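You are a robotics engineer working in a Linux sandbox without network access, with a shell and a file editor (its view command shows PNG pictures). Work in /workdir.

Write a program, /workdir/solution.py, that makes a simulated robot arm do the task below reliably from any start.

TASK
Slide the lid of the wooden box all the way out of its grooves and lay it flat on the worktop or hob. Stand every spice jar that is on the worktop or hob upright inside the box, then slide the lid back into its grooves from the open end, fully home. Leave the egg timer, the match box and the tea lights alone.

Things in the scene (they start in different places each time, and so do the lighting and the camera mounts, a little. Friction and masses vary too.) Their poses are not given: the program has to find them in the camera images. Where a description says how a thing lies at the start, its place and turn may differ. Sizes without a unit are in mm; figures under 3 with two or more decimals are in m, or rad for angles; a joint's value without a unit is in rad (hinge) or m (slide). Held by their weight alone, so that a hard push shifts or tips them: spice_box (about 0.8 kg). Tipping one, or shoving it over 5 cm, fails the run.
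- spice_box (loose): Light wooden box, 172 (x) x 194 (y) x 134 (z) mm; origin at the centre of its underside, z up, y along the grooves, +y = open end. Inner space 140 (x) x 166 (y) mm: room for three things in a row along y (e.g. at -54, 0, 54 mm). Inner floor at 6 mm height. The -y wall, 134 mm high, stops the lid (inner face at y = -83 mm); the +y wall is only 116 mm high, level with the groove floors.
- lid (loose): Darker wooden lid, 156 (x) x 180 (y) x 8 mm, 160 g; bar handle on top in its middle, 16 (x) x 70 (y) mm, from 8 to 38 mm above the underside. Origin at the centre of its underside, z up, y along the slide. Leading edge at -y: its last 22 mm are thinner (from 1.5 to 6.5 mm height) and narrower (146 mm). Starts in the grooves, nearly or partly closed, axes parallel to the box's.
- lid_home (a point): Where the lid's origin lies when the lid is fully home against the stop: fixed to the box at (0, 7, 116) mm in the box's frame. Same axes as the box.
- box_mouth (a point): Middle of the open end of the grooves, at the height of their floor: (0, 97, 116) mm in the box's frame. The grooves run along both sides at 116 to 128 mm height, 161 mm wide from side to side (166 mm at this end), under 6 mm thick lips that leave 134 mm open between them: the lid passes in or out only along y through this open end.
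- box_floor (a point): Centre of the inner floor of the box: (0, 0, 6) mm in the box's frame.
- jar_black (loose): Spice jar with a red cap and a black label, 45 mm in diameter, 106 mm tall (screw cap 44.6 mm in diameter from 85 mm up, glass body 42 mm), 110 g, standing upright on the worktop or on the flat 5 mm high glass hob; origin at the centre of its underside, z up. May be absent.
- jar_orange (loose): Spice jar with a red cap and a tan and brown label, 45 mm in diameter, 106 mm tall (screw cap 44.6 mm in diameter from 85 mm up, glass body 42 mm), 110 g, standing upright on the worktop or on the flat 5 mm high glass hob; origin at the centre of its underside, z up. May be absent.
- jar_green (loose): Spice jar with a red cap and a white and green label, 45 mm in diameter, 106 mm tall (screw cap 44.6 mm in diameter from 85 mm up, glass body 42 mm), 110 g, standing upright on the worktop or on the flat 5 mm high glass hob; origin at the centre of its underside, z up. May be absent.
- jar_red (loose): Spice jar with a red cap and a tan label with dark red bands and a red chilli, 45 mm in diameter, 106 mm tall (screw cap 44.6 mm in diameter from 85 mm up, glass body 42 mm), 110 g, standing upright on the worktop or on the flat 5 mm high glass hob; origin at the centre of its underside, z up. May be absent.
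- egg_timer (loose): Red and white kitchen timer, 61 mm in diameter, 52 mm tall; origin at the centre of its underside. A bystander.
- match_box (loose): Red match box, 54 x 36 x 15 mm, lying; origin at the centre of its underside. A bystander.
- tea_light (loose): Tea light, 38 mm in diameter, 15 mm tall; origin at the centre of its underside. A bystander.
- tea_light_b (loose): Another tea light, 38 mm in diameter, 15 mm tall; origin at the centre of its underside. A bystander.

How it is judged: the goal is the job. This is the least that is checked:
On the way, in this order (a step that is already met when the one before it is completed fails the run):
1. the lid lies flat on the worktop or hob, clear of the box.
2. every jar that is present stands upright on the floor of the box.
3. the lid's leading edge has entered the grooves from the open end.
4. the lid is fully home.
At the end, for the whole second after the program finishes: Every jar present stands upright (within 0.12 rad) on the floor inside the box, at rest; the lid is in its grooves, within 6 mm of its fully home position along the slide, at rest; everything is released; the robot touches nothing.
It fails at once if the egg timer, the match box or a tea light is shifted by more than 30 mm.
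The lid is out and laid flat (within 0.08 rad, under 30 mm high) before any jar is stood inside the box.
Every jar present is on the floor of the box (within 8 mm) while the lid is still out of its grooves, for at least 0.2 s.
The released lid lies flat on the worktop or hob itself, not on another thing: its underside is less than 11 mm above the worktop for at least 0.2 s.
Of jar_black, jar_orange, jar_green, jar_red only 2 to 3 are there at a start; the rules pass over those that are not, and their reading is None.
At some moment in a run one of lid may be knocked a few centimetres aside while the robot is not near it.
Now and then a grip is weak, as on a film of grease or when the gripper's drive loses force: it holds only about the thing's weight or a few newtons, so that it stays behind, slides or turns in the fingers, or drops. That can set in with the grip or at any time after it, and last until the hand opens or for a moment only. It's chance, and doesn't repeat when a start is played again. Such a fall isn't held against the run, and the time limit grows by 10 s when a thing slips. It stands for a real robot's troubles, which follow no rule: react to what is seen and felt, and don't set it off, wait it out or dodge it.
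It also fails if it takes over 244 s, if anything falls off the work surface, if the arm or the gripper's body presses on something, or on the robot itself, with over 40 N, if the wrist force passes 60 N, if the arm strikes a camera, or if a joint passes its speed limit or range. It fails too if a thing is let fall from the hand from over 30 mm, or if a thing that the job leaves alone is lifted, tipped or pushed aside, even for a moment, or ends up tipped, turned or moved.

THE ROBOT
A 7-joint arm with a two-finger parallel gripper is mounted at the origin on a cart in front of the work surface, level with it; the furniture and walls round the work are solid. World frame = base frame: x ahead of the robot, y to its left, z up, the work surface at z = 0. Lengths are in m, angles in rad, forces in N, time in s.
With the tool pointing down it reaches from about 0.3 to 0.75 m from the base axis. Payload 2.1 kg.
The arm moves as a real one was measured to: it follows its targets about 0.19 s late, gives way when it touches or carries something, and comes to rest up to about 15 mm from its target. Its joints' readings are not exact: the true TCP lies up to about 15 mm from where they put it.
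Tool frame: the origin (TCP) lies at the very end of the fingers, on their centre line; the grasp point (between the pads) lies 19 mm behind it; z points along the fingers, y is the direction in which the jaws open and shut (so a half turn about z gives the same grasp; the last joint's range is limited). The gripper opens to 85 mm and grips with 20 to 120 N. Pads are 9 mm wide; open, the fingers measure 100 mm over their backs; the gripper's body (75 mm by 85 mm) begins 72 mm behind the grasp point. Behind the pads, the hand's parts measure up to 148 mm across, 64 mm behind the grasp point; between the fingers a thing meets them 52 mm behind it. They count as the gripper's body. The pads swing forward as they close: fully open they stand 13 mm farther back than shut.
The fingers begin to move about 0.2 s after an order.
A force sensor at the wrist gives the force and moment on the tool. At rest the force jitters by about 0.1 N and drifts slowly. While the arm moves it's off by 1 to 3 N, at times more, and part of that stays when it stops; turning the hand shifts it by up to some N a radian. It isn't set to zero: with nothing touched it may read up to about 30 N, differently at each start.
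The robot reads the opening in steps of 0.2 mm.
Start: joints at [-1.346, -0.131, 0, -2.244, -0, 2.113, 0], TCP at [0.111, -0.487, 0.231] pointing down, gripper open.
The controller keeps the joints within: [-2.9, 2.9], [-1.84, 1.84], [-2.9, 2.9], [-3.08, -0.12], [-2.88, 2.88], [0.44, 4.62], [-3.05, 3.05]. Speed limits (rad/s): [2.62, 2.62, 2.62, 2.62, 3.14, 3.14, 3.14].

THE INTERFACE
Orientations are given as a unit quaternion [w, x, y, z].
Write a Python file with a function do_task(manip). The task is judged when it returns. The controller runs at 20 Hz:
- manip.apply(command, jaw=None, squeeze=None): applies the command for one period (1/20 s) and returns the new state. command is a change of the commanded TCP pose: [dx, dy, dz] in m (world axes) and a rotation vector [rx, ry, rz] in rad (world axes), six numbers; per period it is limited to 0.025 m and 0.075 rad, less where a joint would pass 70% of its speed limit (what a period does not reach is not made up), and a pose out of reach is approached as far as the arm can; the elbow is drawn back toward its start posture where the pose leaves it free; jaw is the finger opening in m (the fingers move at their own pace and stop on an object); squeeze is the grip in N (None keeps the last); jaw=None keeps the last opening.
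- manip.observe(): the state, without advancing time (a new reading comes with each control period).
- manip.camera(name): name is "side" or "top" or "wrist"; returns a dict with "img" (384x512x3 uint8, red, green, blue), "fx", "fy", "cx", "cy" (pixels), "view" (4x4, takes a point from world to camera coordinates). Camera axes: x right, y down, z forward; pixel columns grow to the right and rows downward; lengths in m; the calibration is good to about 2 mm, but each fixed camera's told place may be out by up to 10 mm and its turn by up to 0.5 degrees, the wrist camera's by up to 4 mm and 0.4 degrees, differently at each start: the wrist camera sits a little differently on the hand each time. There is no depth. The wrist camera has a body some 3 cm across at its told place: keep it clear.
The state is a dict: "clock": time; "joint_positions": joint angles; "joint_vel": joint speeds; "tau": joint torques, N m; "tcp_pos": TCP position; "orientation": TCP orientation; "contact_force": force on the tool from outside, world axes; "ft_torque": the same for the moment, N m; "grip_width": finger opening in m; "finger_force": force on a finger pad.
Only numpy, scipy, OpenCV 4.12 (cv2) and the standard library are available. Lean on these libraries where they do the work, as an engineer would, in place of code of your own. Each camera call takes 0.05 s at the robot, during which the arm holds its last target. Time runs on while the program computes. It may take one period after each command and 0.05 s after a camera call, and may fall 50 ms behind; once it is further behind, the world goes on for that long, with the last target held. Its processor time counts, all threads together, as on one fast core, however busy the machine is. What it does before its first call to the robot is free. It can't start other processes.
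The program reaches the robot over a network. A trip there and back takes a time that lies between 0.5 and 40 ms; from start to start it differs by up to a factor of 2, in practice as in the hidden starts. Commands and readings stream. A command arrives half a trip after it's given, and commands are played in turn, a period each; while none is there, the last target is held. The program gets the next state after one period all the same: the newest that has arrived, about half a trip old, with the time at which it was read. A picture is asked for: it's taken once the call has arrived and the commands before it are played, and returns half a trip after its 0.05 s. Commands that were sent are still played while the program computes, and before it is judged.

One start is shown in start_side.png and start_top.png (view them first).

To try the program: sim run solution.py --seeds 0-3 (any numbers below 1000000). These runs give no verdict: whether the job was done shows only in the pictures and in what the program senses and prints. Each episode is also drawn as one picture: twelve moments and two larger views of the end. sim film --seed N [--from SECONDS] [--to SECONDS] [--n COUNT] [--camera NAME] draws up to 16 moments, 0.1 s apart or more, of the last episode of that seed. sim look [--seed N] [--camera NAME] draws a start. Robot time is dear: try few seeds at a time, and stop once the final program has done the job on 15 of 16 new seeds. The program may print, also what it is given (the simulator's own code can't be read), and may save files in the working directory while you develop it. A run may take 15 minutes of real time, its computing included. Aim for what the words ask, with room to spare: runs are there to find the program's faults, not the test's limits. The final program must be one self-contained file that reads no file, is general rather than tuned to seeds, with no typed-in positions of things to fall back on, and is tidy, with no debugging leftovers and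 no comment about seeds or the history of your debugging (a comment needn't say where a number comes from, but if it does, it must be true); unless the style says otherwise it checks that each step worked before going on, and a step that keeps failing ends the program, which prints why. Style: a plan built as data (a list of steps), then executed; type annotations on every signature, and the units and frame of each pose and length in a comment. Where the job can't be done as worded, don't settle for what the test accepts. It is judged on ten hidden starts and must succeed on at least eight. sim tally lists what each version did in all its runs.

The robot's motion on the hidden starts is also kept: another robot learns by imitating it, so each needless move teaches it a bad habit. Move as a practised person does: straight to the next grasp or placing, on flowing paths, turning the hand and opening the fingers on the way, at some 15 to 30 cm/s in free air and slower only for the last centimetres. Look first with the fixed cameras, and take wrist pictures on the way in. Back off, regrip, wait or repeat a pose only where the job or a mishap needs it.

View /workdir/start_side.png

View /workdir/start_top.png

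```bash
cd /workdir; ls -la; sim --help; nproc; python3 -c "import sys,numpy,scipy,cv2;print(sys.version,numpy.__version__,scipy.__version__,cv2.__version__)"; python3 -c "import matplotlib"
```

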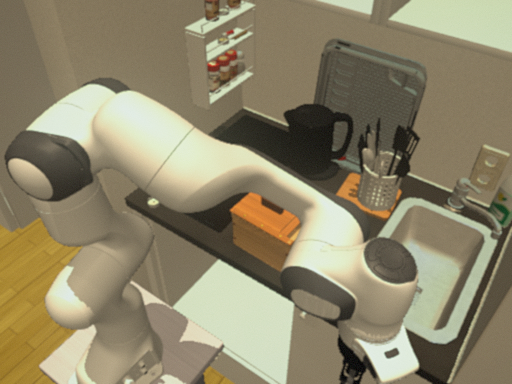

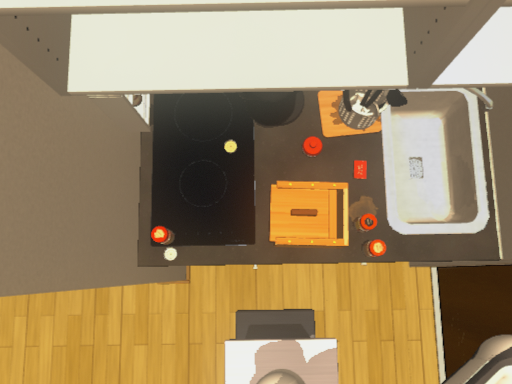

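```text
total 520
drwxr-xr-x  3 agent agent   4096 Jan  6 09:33 .
drwxr-xr-x 23 root  root    4096 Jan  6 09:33 ..
drwxr-xr-x  2 agent agent   4096 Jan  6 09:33 pics
-rw-r--r--  1 agent agent 314108 Jan  1  1970 start_side.png
-rw-r--r--  1 agent agent 203480 Jan  1  1970 start_top.png
usage: sim [-h] {run,look,film,tally} ...

positional arguments:
  {run,look,film,tally}

options:
  -h, --help            show this help message and exit
4
3.13.15 (main, Aug  5 2026, 12:25:43) [GCC 15.3.0] 2.3.5 1.16.1 4.12.0
Traceback (most recent call last):
  File "<string>", line 1, in <module>
    import matplotlib
ModuleNotFoundError: No module named 'matplotlib'
```

```bash
cd /workdir; ls pics; sim run --help; sim look --help; sim film --help; for s in 0 1 2 3; do sim look --seed $s; done; ls pics
```

```text
usage: sim run [-h] [--seeds SEEDS] [--film] program

positional arguments:
  program

options:
  -h, --help     show this help message and exit
  --seeds SEEDS
  --film
usage: sim look [-h] [--seed SEED] [--camera CAMERA]

options:
  -h, --help       show this help message and exit
  --seed SEED
  --camera CAMERA
usage: sim film [-h] [--seed SEED] [--from START] [--to STOP] [--n N]
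                [--camera CAMERA]

options:
  -h, --help       show this help message and exit
  --seed SEED
  --from START
  --to STOP
  --n N
  --camera CAMERA
picture: /workdir/pics/look_1.png
picture: /workdir/pics/look_2.png
picture: /workdir/pics/look_3.png
picture: /workdir/pics/look_4.png
look_1.png
look_2.png
look_3.png
look_4.png
```

View /workdir/pics/look_1.png

View /workdir/pics/look_2.png

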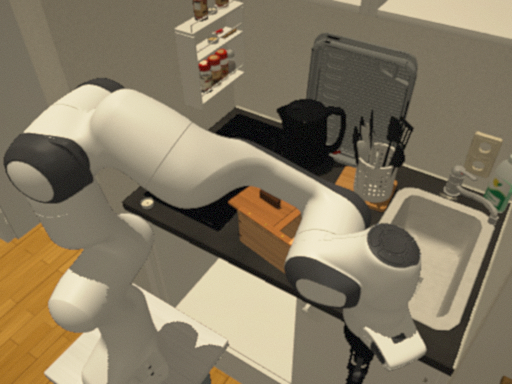

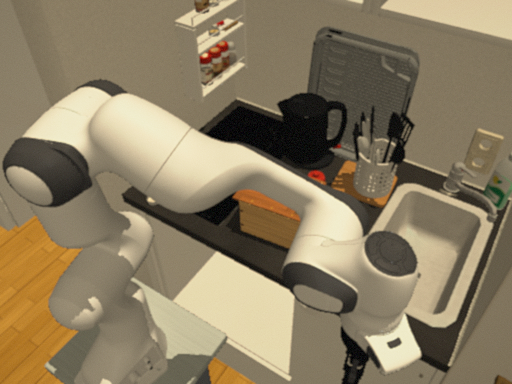

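```bash
cd /workdir; mkdir -p data; cat > probe.py <<'E'
import pickle, time, numpy as np
def do_task(manip):
    d={n:manip.camera(n) for n in ("top","side","wrist")}
    d['s']=manip.observe()
    pickle.dump(d,open(f"/workdir/data/p_{time.time_ns()}.pkl","wb"))
    np.set_printoptions(precision=4,suppress=True)
    for n in ("top","side","wrist"):
        c=d[n]; print(n,c['fx'],c['fy'],c['cx'],c['cy'],np.linalg.inv(c['view'])[:3].tolist() if 0 else np.linalg.inv(c['view'])[:3])
    print(d['s'])
E
time sim run probe.py --seeds 0-1; ls data pics
```

```text
seed 0: ran (1.46 s)
  peaks (forces smoothed over 0.04 s; joint_speed as a share of its limit): {'wrist_N': 0.04, 'joint_speed': 0.0}
  printed:
    top 477.265879253284 477.265879253284 260.95632709147674 188.24002880045163 [[-0.0003 -0.9829  0.184   0.3499]
     [-1.     -0.0001 -0.002   0.0472]
     [ 0.002  -0.184  -0.9829  1.3881]]
    side 476.30856193648367 476.30856193648367 260.90927070127447 184.23227501202084 [[ 0.536  -0.5801  0.6133 -0.3096]
     [-0.844  -0.3504  0.4061 -0.5632]
     [-0.0207 -0.7353 -0.6774  1.0592]]
    wrist 378.3297992223581 378.3297992223581 254.464162322213 185.2070455751423 [[ 0.975   0.2122  0.066   0.0751]
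     [ 0.2222 -0.932  -0.2864 -0.4085]
     [ 0.0007  0.2939 -0.9558  0.4031]]
    {'clock': 0.1583, 'joint_positions': array([-1.346 , -0.1318,  0.    , -2.246 , -0.    ,  2.1126,  0.    ]), 'joint_vel': array([-0.0033, -0.0006, -0.0037,  0.0001, -0.0042, -0.001 , -0.0003]), 'tau': array([ -0.0182, -26.3591,  -0.0958,  23.3336,   0.6685,   2.4438,
             0.0872]), 'tcp_pos': array([ 0.1113, -0.4866,  0.2306]), 'orientation': array([-0.0005,  0.782 , -0.6233, -0.0006]), 'contact_force': array([  7.069 ,  13.8797, -23.3986]), 'ft_torque': array([ 0.4745, -0.0035,  0.1435]), 'finger_force': 0.0, 'grip_width': 0.08547}
seed 1: ran (1.46 s)
  peaks (forces smoothed over 0.04 s; joint_speed as a share of its limit): {'wrist_N': 0.04, 'joint_speed': 0.0}
  printed:
    top 477.265879253284 477.265879253284 260.95632709147674 188.24002880045163 [[-0.0189 -0.9869  0.1602  0.3448]
     [-0.9998  0.0185 -0.004   0.0381]
     [ 0.001  -0.1602 -0.9871  1.3804]]
    side 476.30856193648367 476.30856193648367 260.90927070127447 184.23227501202084 [[ 0.5398 -0.5911  0.5994 -0.2919]
     [-0.8418 -0.373   0.3902 -0.5586]
     [-0.0071 -0.7152 -0.6989  1.0829]]
    wrist 378.3297992223581 378.3297992223581 254.464162322213 185.2070455751423 [[ 0.975   0.2122  0.066   0.0751]
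     [ 0.2222 -0.932  -0.2864 -0.4085]
     [ 0.0007  0.2939 -0.9558  0.4031]]
    {'clock': 0.1583, 'joint_positions': array([-1.346 , -0.1318,  0.    , -2.246 ,  0.    ,  2.1126, -0.    ]), 'joint_vel': array([ 0.0015, -0.0008,  0.0011, -0.0011, -0.0018, -0.0014, -0.0009]), 'tau': array([  0.0079, -26.4787,  -0.1086,  23.3523,   0.6909,   2.4055,
             0.0777]), 'tcp_pos': array([ 0.1113, -0.4866,  0.2306]), 'orientation': array([-0.0005,  0.782 , -0.6233, -0.0006]), 'contact_force': array([  2.1591, -13.0614,  -6.0678]), 'ft_torque': array([ 0.0199, -0.0164,  0.0506]), 'finger_force': 0.0, 'grip_width': 0.08547}
2 run
data:
p_1799228043087486430.pkl
p_1799228043681161433.pkl

pics:
look_1.png
look_2.png
look_3.png
look_4.png

real	0m5.789s
user	0m0.052s
sys	0m0.008s
```

```bash
cd /workdir; sim run probe.py --seeds 2-23 >/dev/null; cat > mont.py <<'E'
import pickle,glob,cv2,numpy as np
fs=sorted(glob.glob('data/p_*.pkl'))
D=[pickle.load(open(f,'rb')) for f in fs]
for k in range(0,len(D),6):
    ims=[]
    for i,d in enumerate(D[k:k+6]):
        im=cv2.resize(d['top']['img'][70:290,110:450,::-1],None,fx=2.2,fy=2.2,interpolation=cv2.INTER_CUBIC)
        cv2.putText(im,str(k+i),(5,25),0,1,(255,0,0),2); ims.append(im)
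    cv2.imwrite(f'pics/m{k//6}.png',np.vstack([np.hstack(ims[i:i+2]) for i in (0,2,4)]))
E
python3 mont.py
```

View /workdir/pics/m0.png

View /workdir/pics/m1.png

View /workdir/pics/m2.png

View /workdir/pics/m3.png

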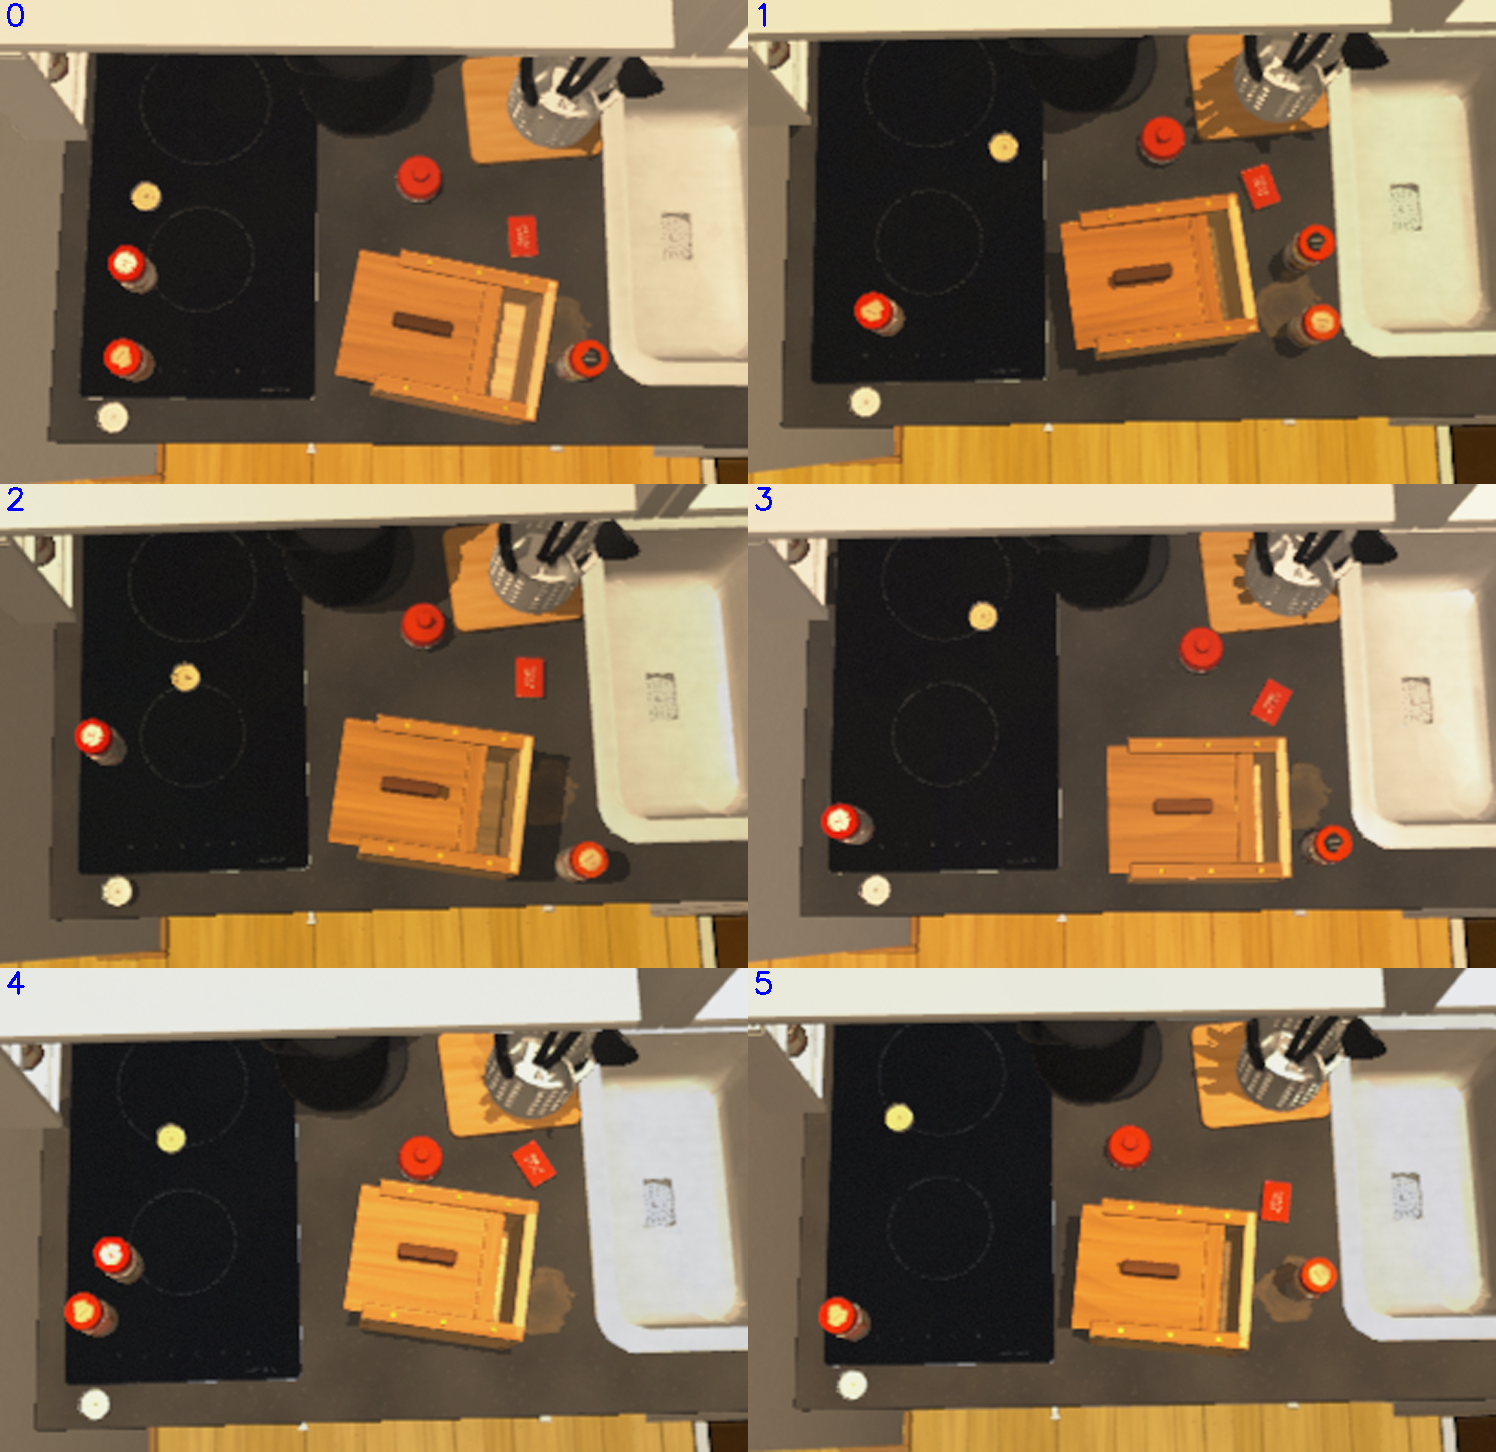

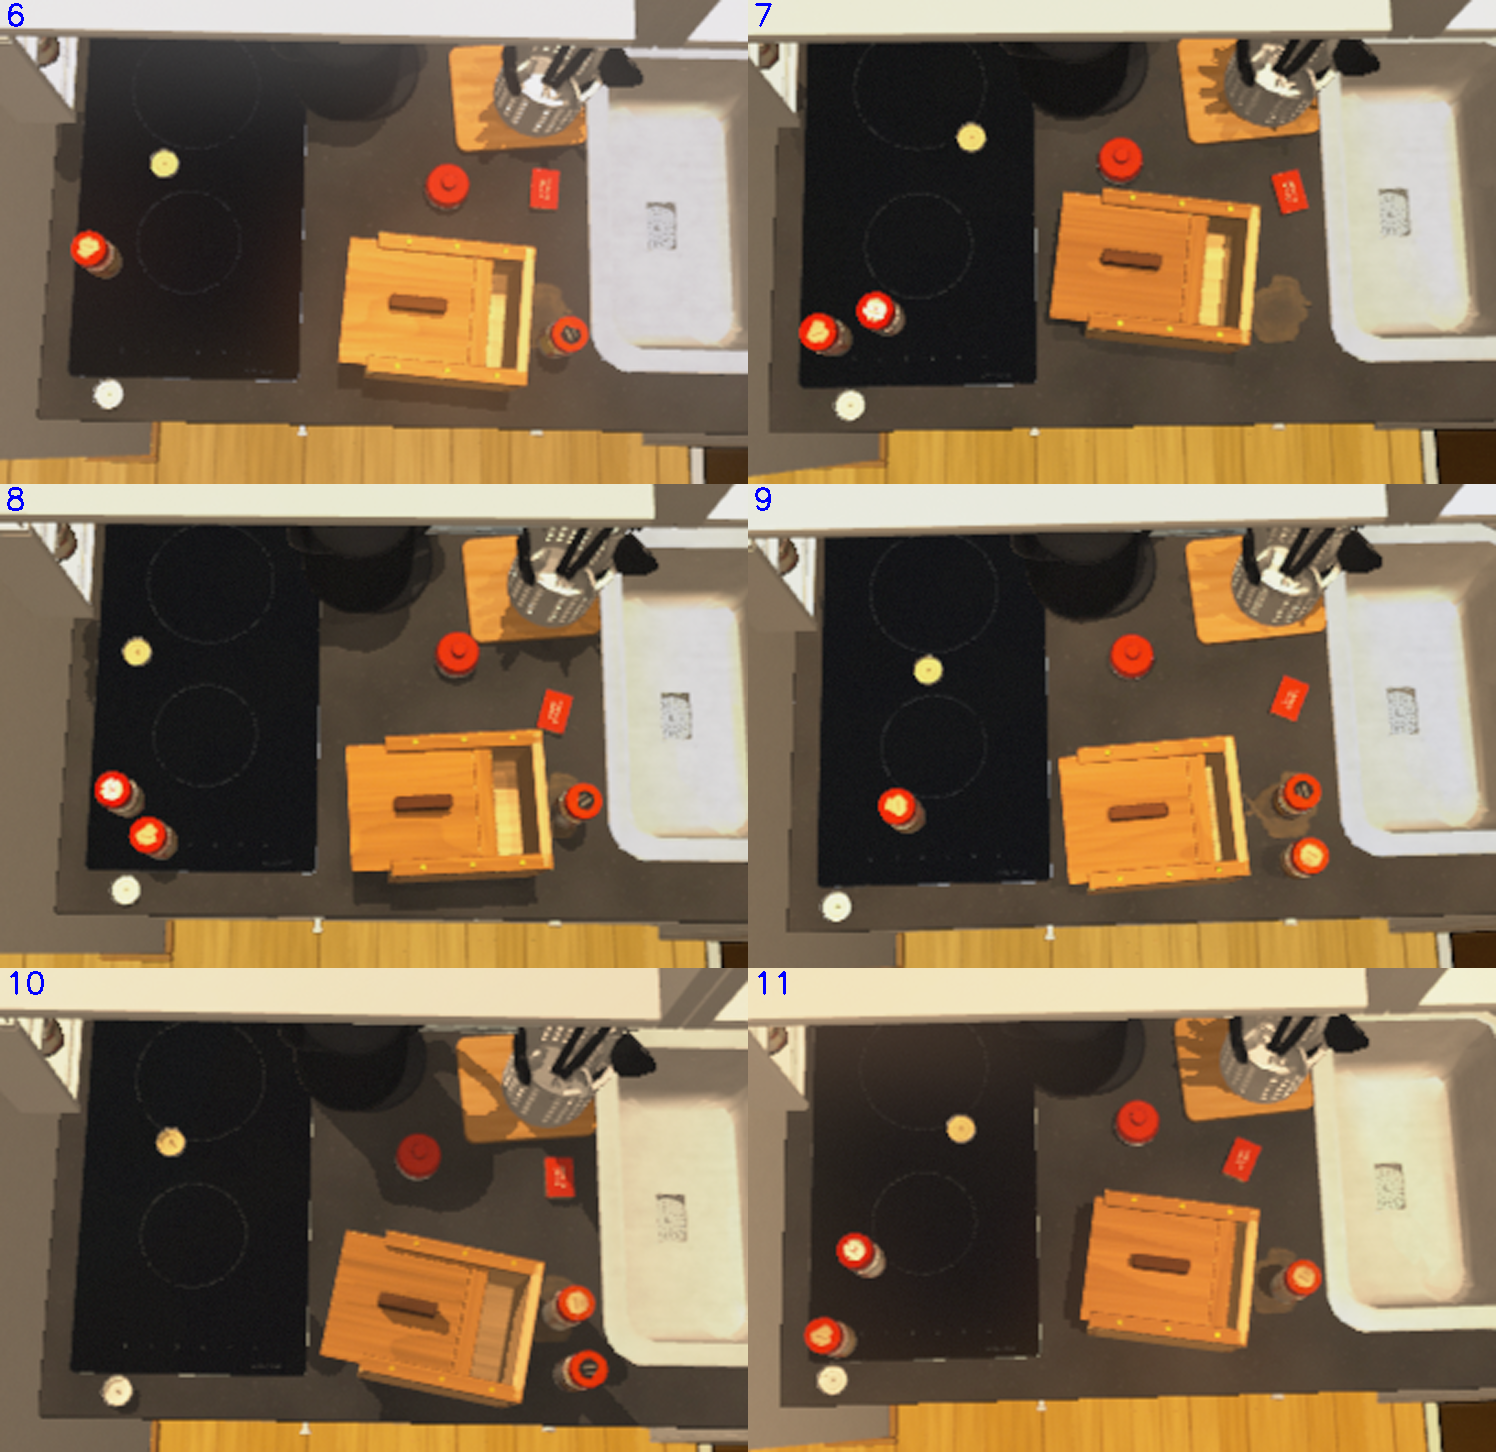

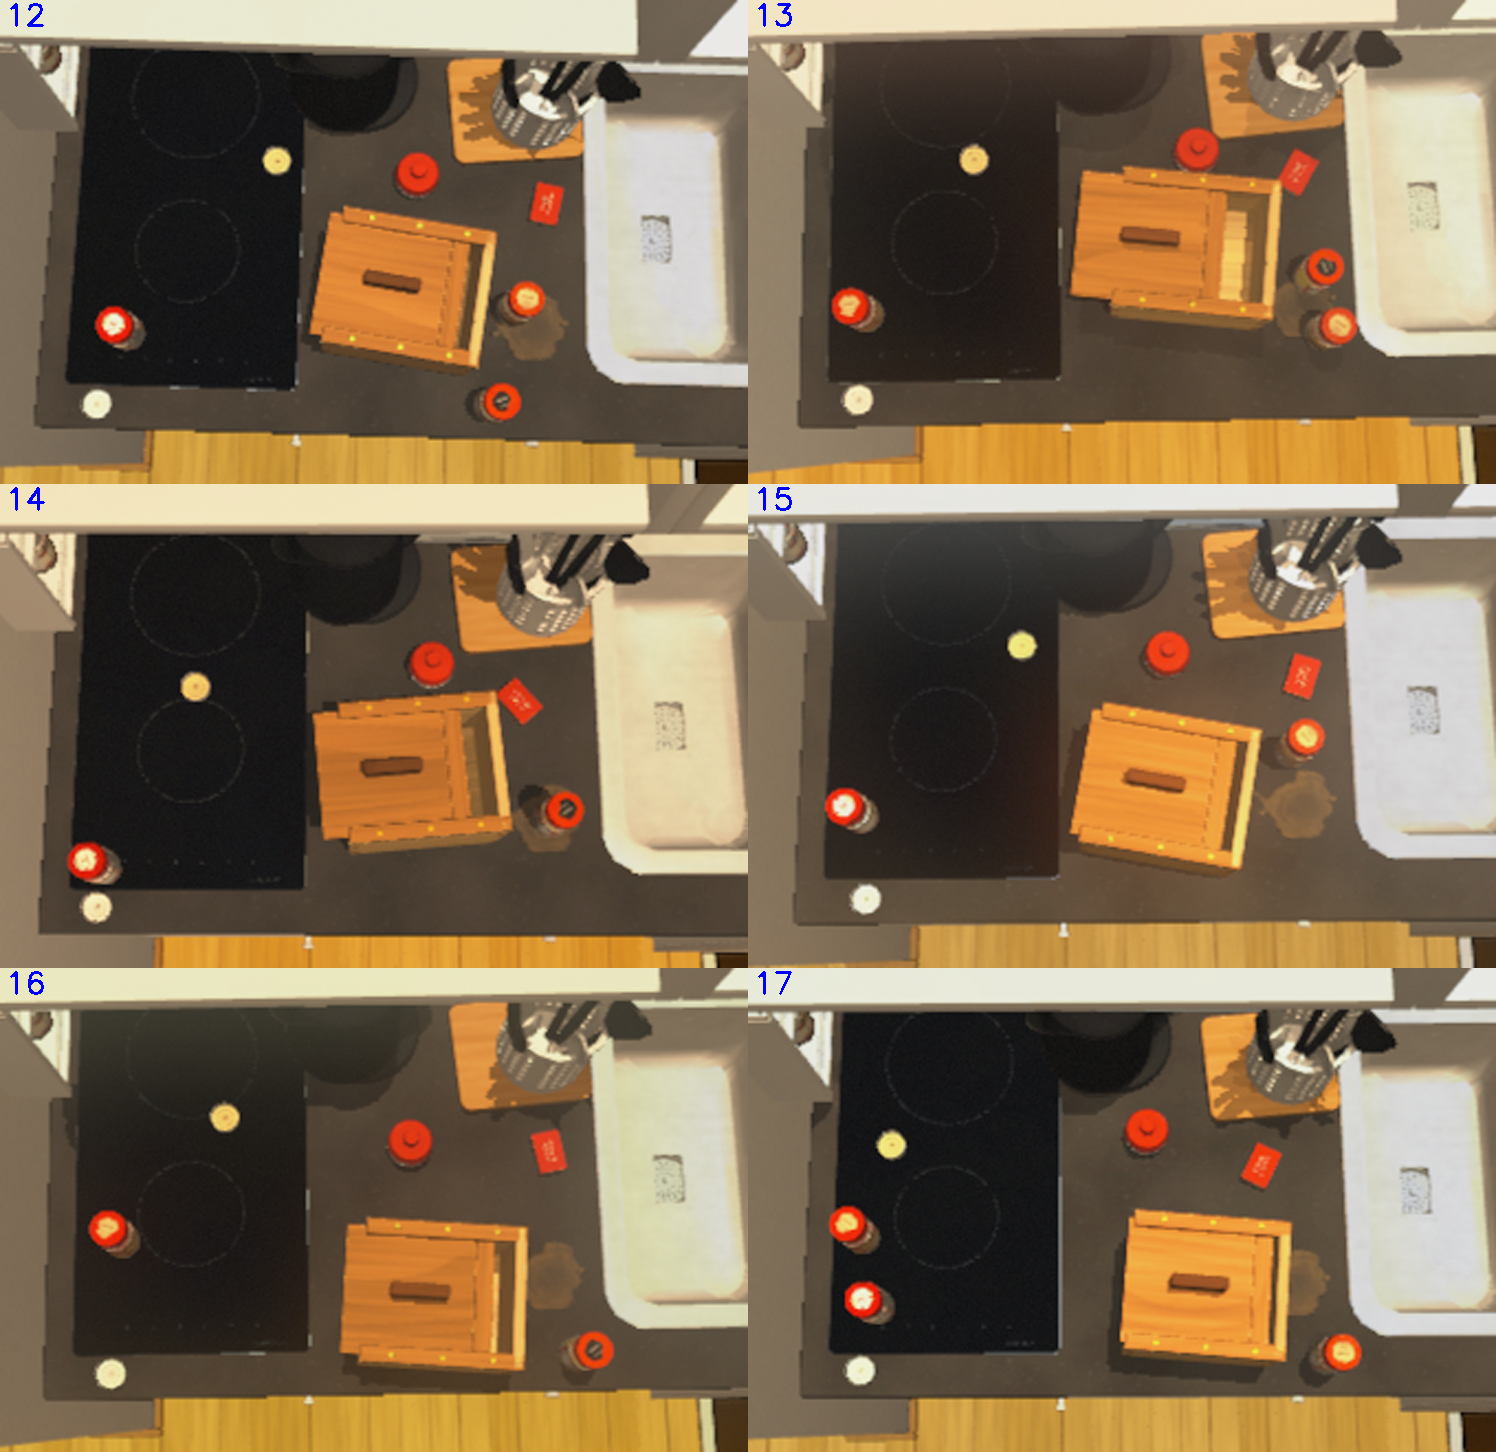

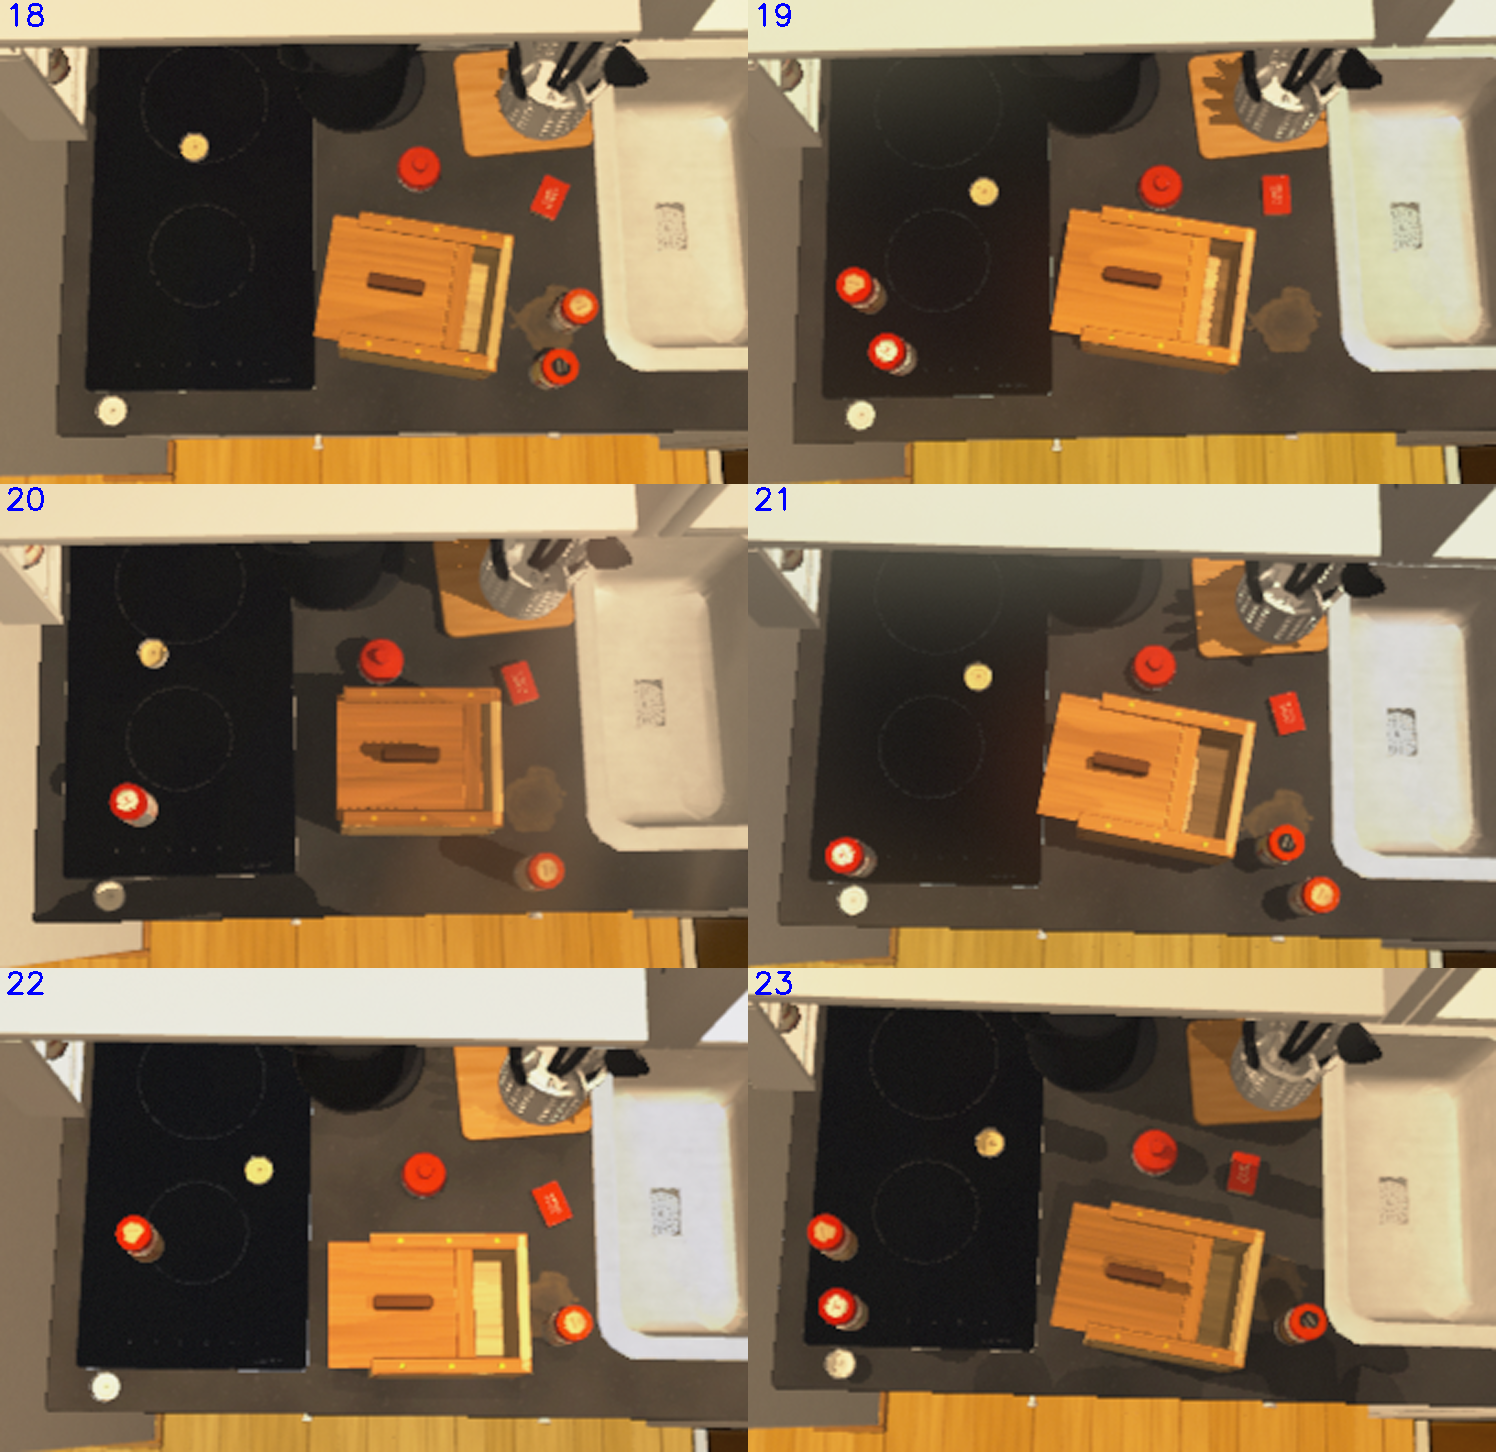

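```bash
cd /workdir; cat > rect.py <<'E'
import pickle,glob,cv2,numpy as np
fs=sorted(glob.glob('data/p_*.pkl'))
D=[pickle.load(open(f,'rb')) for f in fs]
def rect(c,z,res=0.001,x0=0.85,y0=0.5,W=1000,H=600):
    u,v=np.meshgrid(np.arange(W),np.arange(H))
    P=np.stack([x0-v*res,y0-u*res,np.full(u.shape,z),np.ones(u.shape)],-1)@c['view'].T
    im=cv2.remap(c['img'][:,:,::-1],(c['fx']*P[...,0]/P[...,2]+c['cx']).astype('f4'),(c['fy']*P[...,1]/P[...,2]+c['cy']).astype('f4'),cv2.INTER_CUBIC)
    return im
if __name__=='__main__':
  out=[]
  for z in(0,.134):
    im=rect(D[0]['top'],z)
    for x in np.arange(.3,.85,.1): r=int(round((.85-x)*1000)); cv2.line(im,(0,r),(1000,r),(255,255,0),1); cv2.putText(im,f'{x:.1f}',(0,r),0,.5,(255,0,0))
    for y in np.arange(-.4,.5,.1): r=int(round((.5-y)*1000)); cv2.line(im,(r,0),(r,600),(255,255,0),1); cv2.putText(im,f'{y:.1f}',(r,15),0,.5,(255,0,0))
    out.append(im)
  cv2.imwrite('pics/r.png',np.vstack(out))
  cv2.imwrite('pics/w.png',cv2.resize(np.hstack([D[0]['wrist']['img'],D[0]['side']['img']])[:,:,::-1],None,fx=1.6,fy=1.6))
  from scipy.spatial.transform import Rotation as R
  for d in D[:3]:
    s=d['s'];T=np.eye(4);T[:3,:3]=R.from_quat(s['orientation'],scalar_first=True).as_matrix();T[:3,3]=s['tcp_pos']
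    print((np.linalg.inv(T)@np.linalg.inv(d['wrist']['view'])).round(4))
E
python3 rect.py
```

View /workdir/pics/r.png

View /workdir/pics/w.png

```text
[[ 7.000e-04  9.554e-01  2.955e-01 -8.440e-02]
 [-1.000e+00  9.000e-04 -4.000e-04  1.780e-02]
 [-7.000e-04 -2.955e-01  9.554e-01 -1.723e-01]
 [ 0.000e+00  0.000e+00  0.000e+00  1.000e+00]]
[[ 7.000e-04  9.554e-01  2.955e-01 -8.440e-02]
 [-1.000e+00  9.000e-04 -4.000e-04  1.780e-02]
 [-7.000e-04 -2.955e-01  9.554e-01 -1.723e-01]
 [ 0.000e+00  0.000e+00  0.000e+00  1.000e+00]]
[[ 7.000e-04  9.554e-01  2.955e-01 -8.450e-02]
 [-1.000e+00  9.000e-04 -4.000e-04  1.780e-02]
 [-7.000e-04 -2.955e-01  9.554e-01 -1.723e-01]
 [ 0.000e+00  0.000e+00  0.000e+00  1.000e+00]]
```

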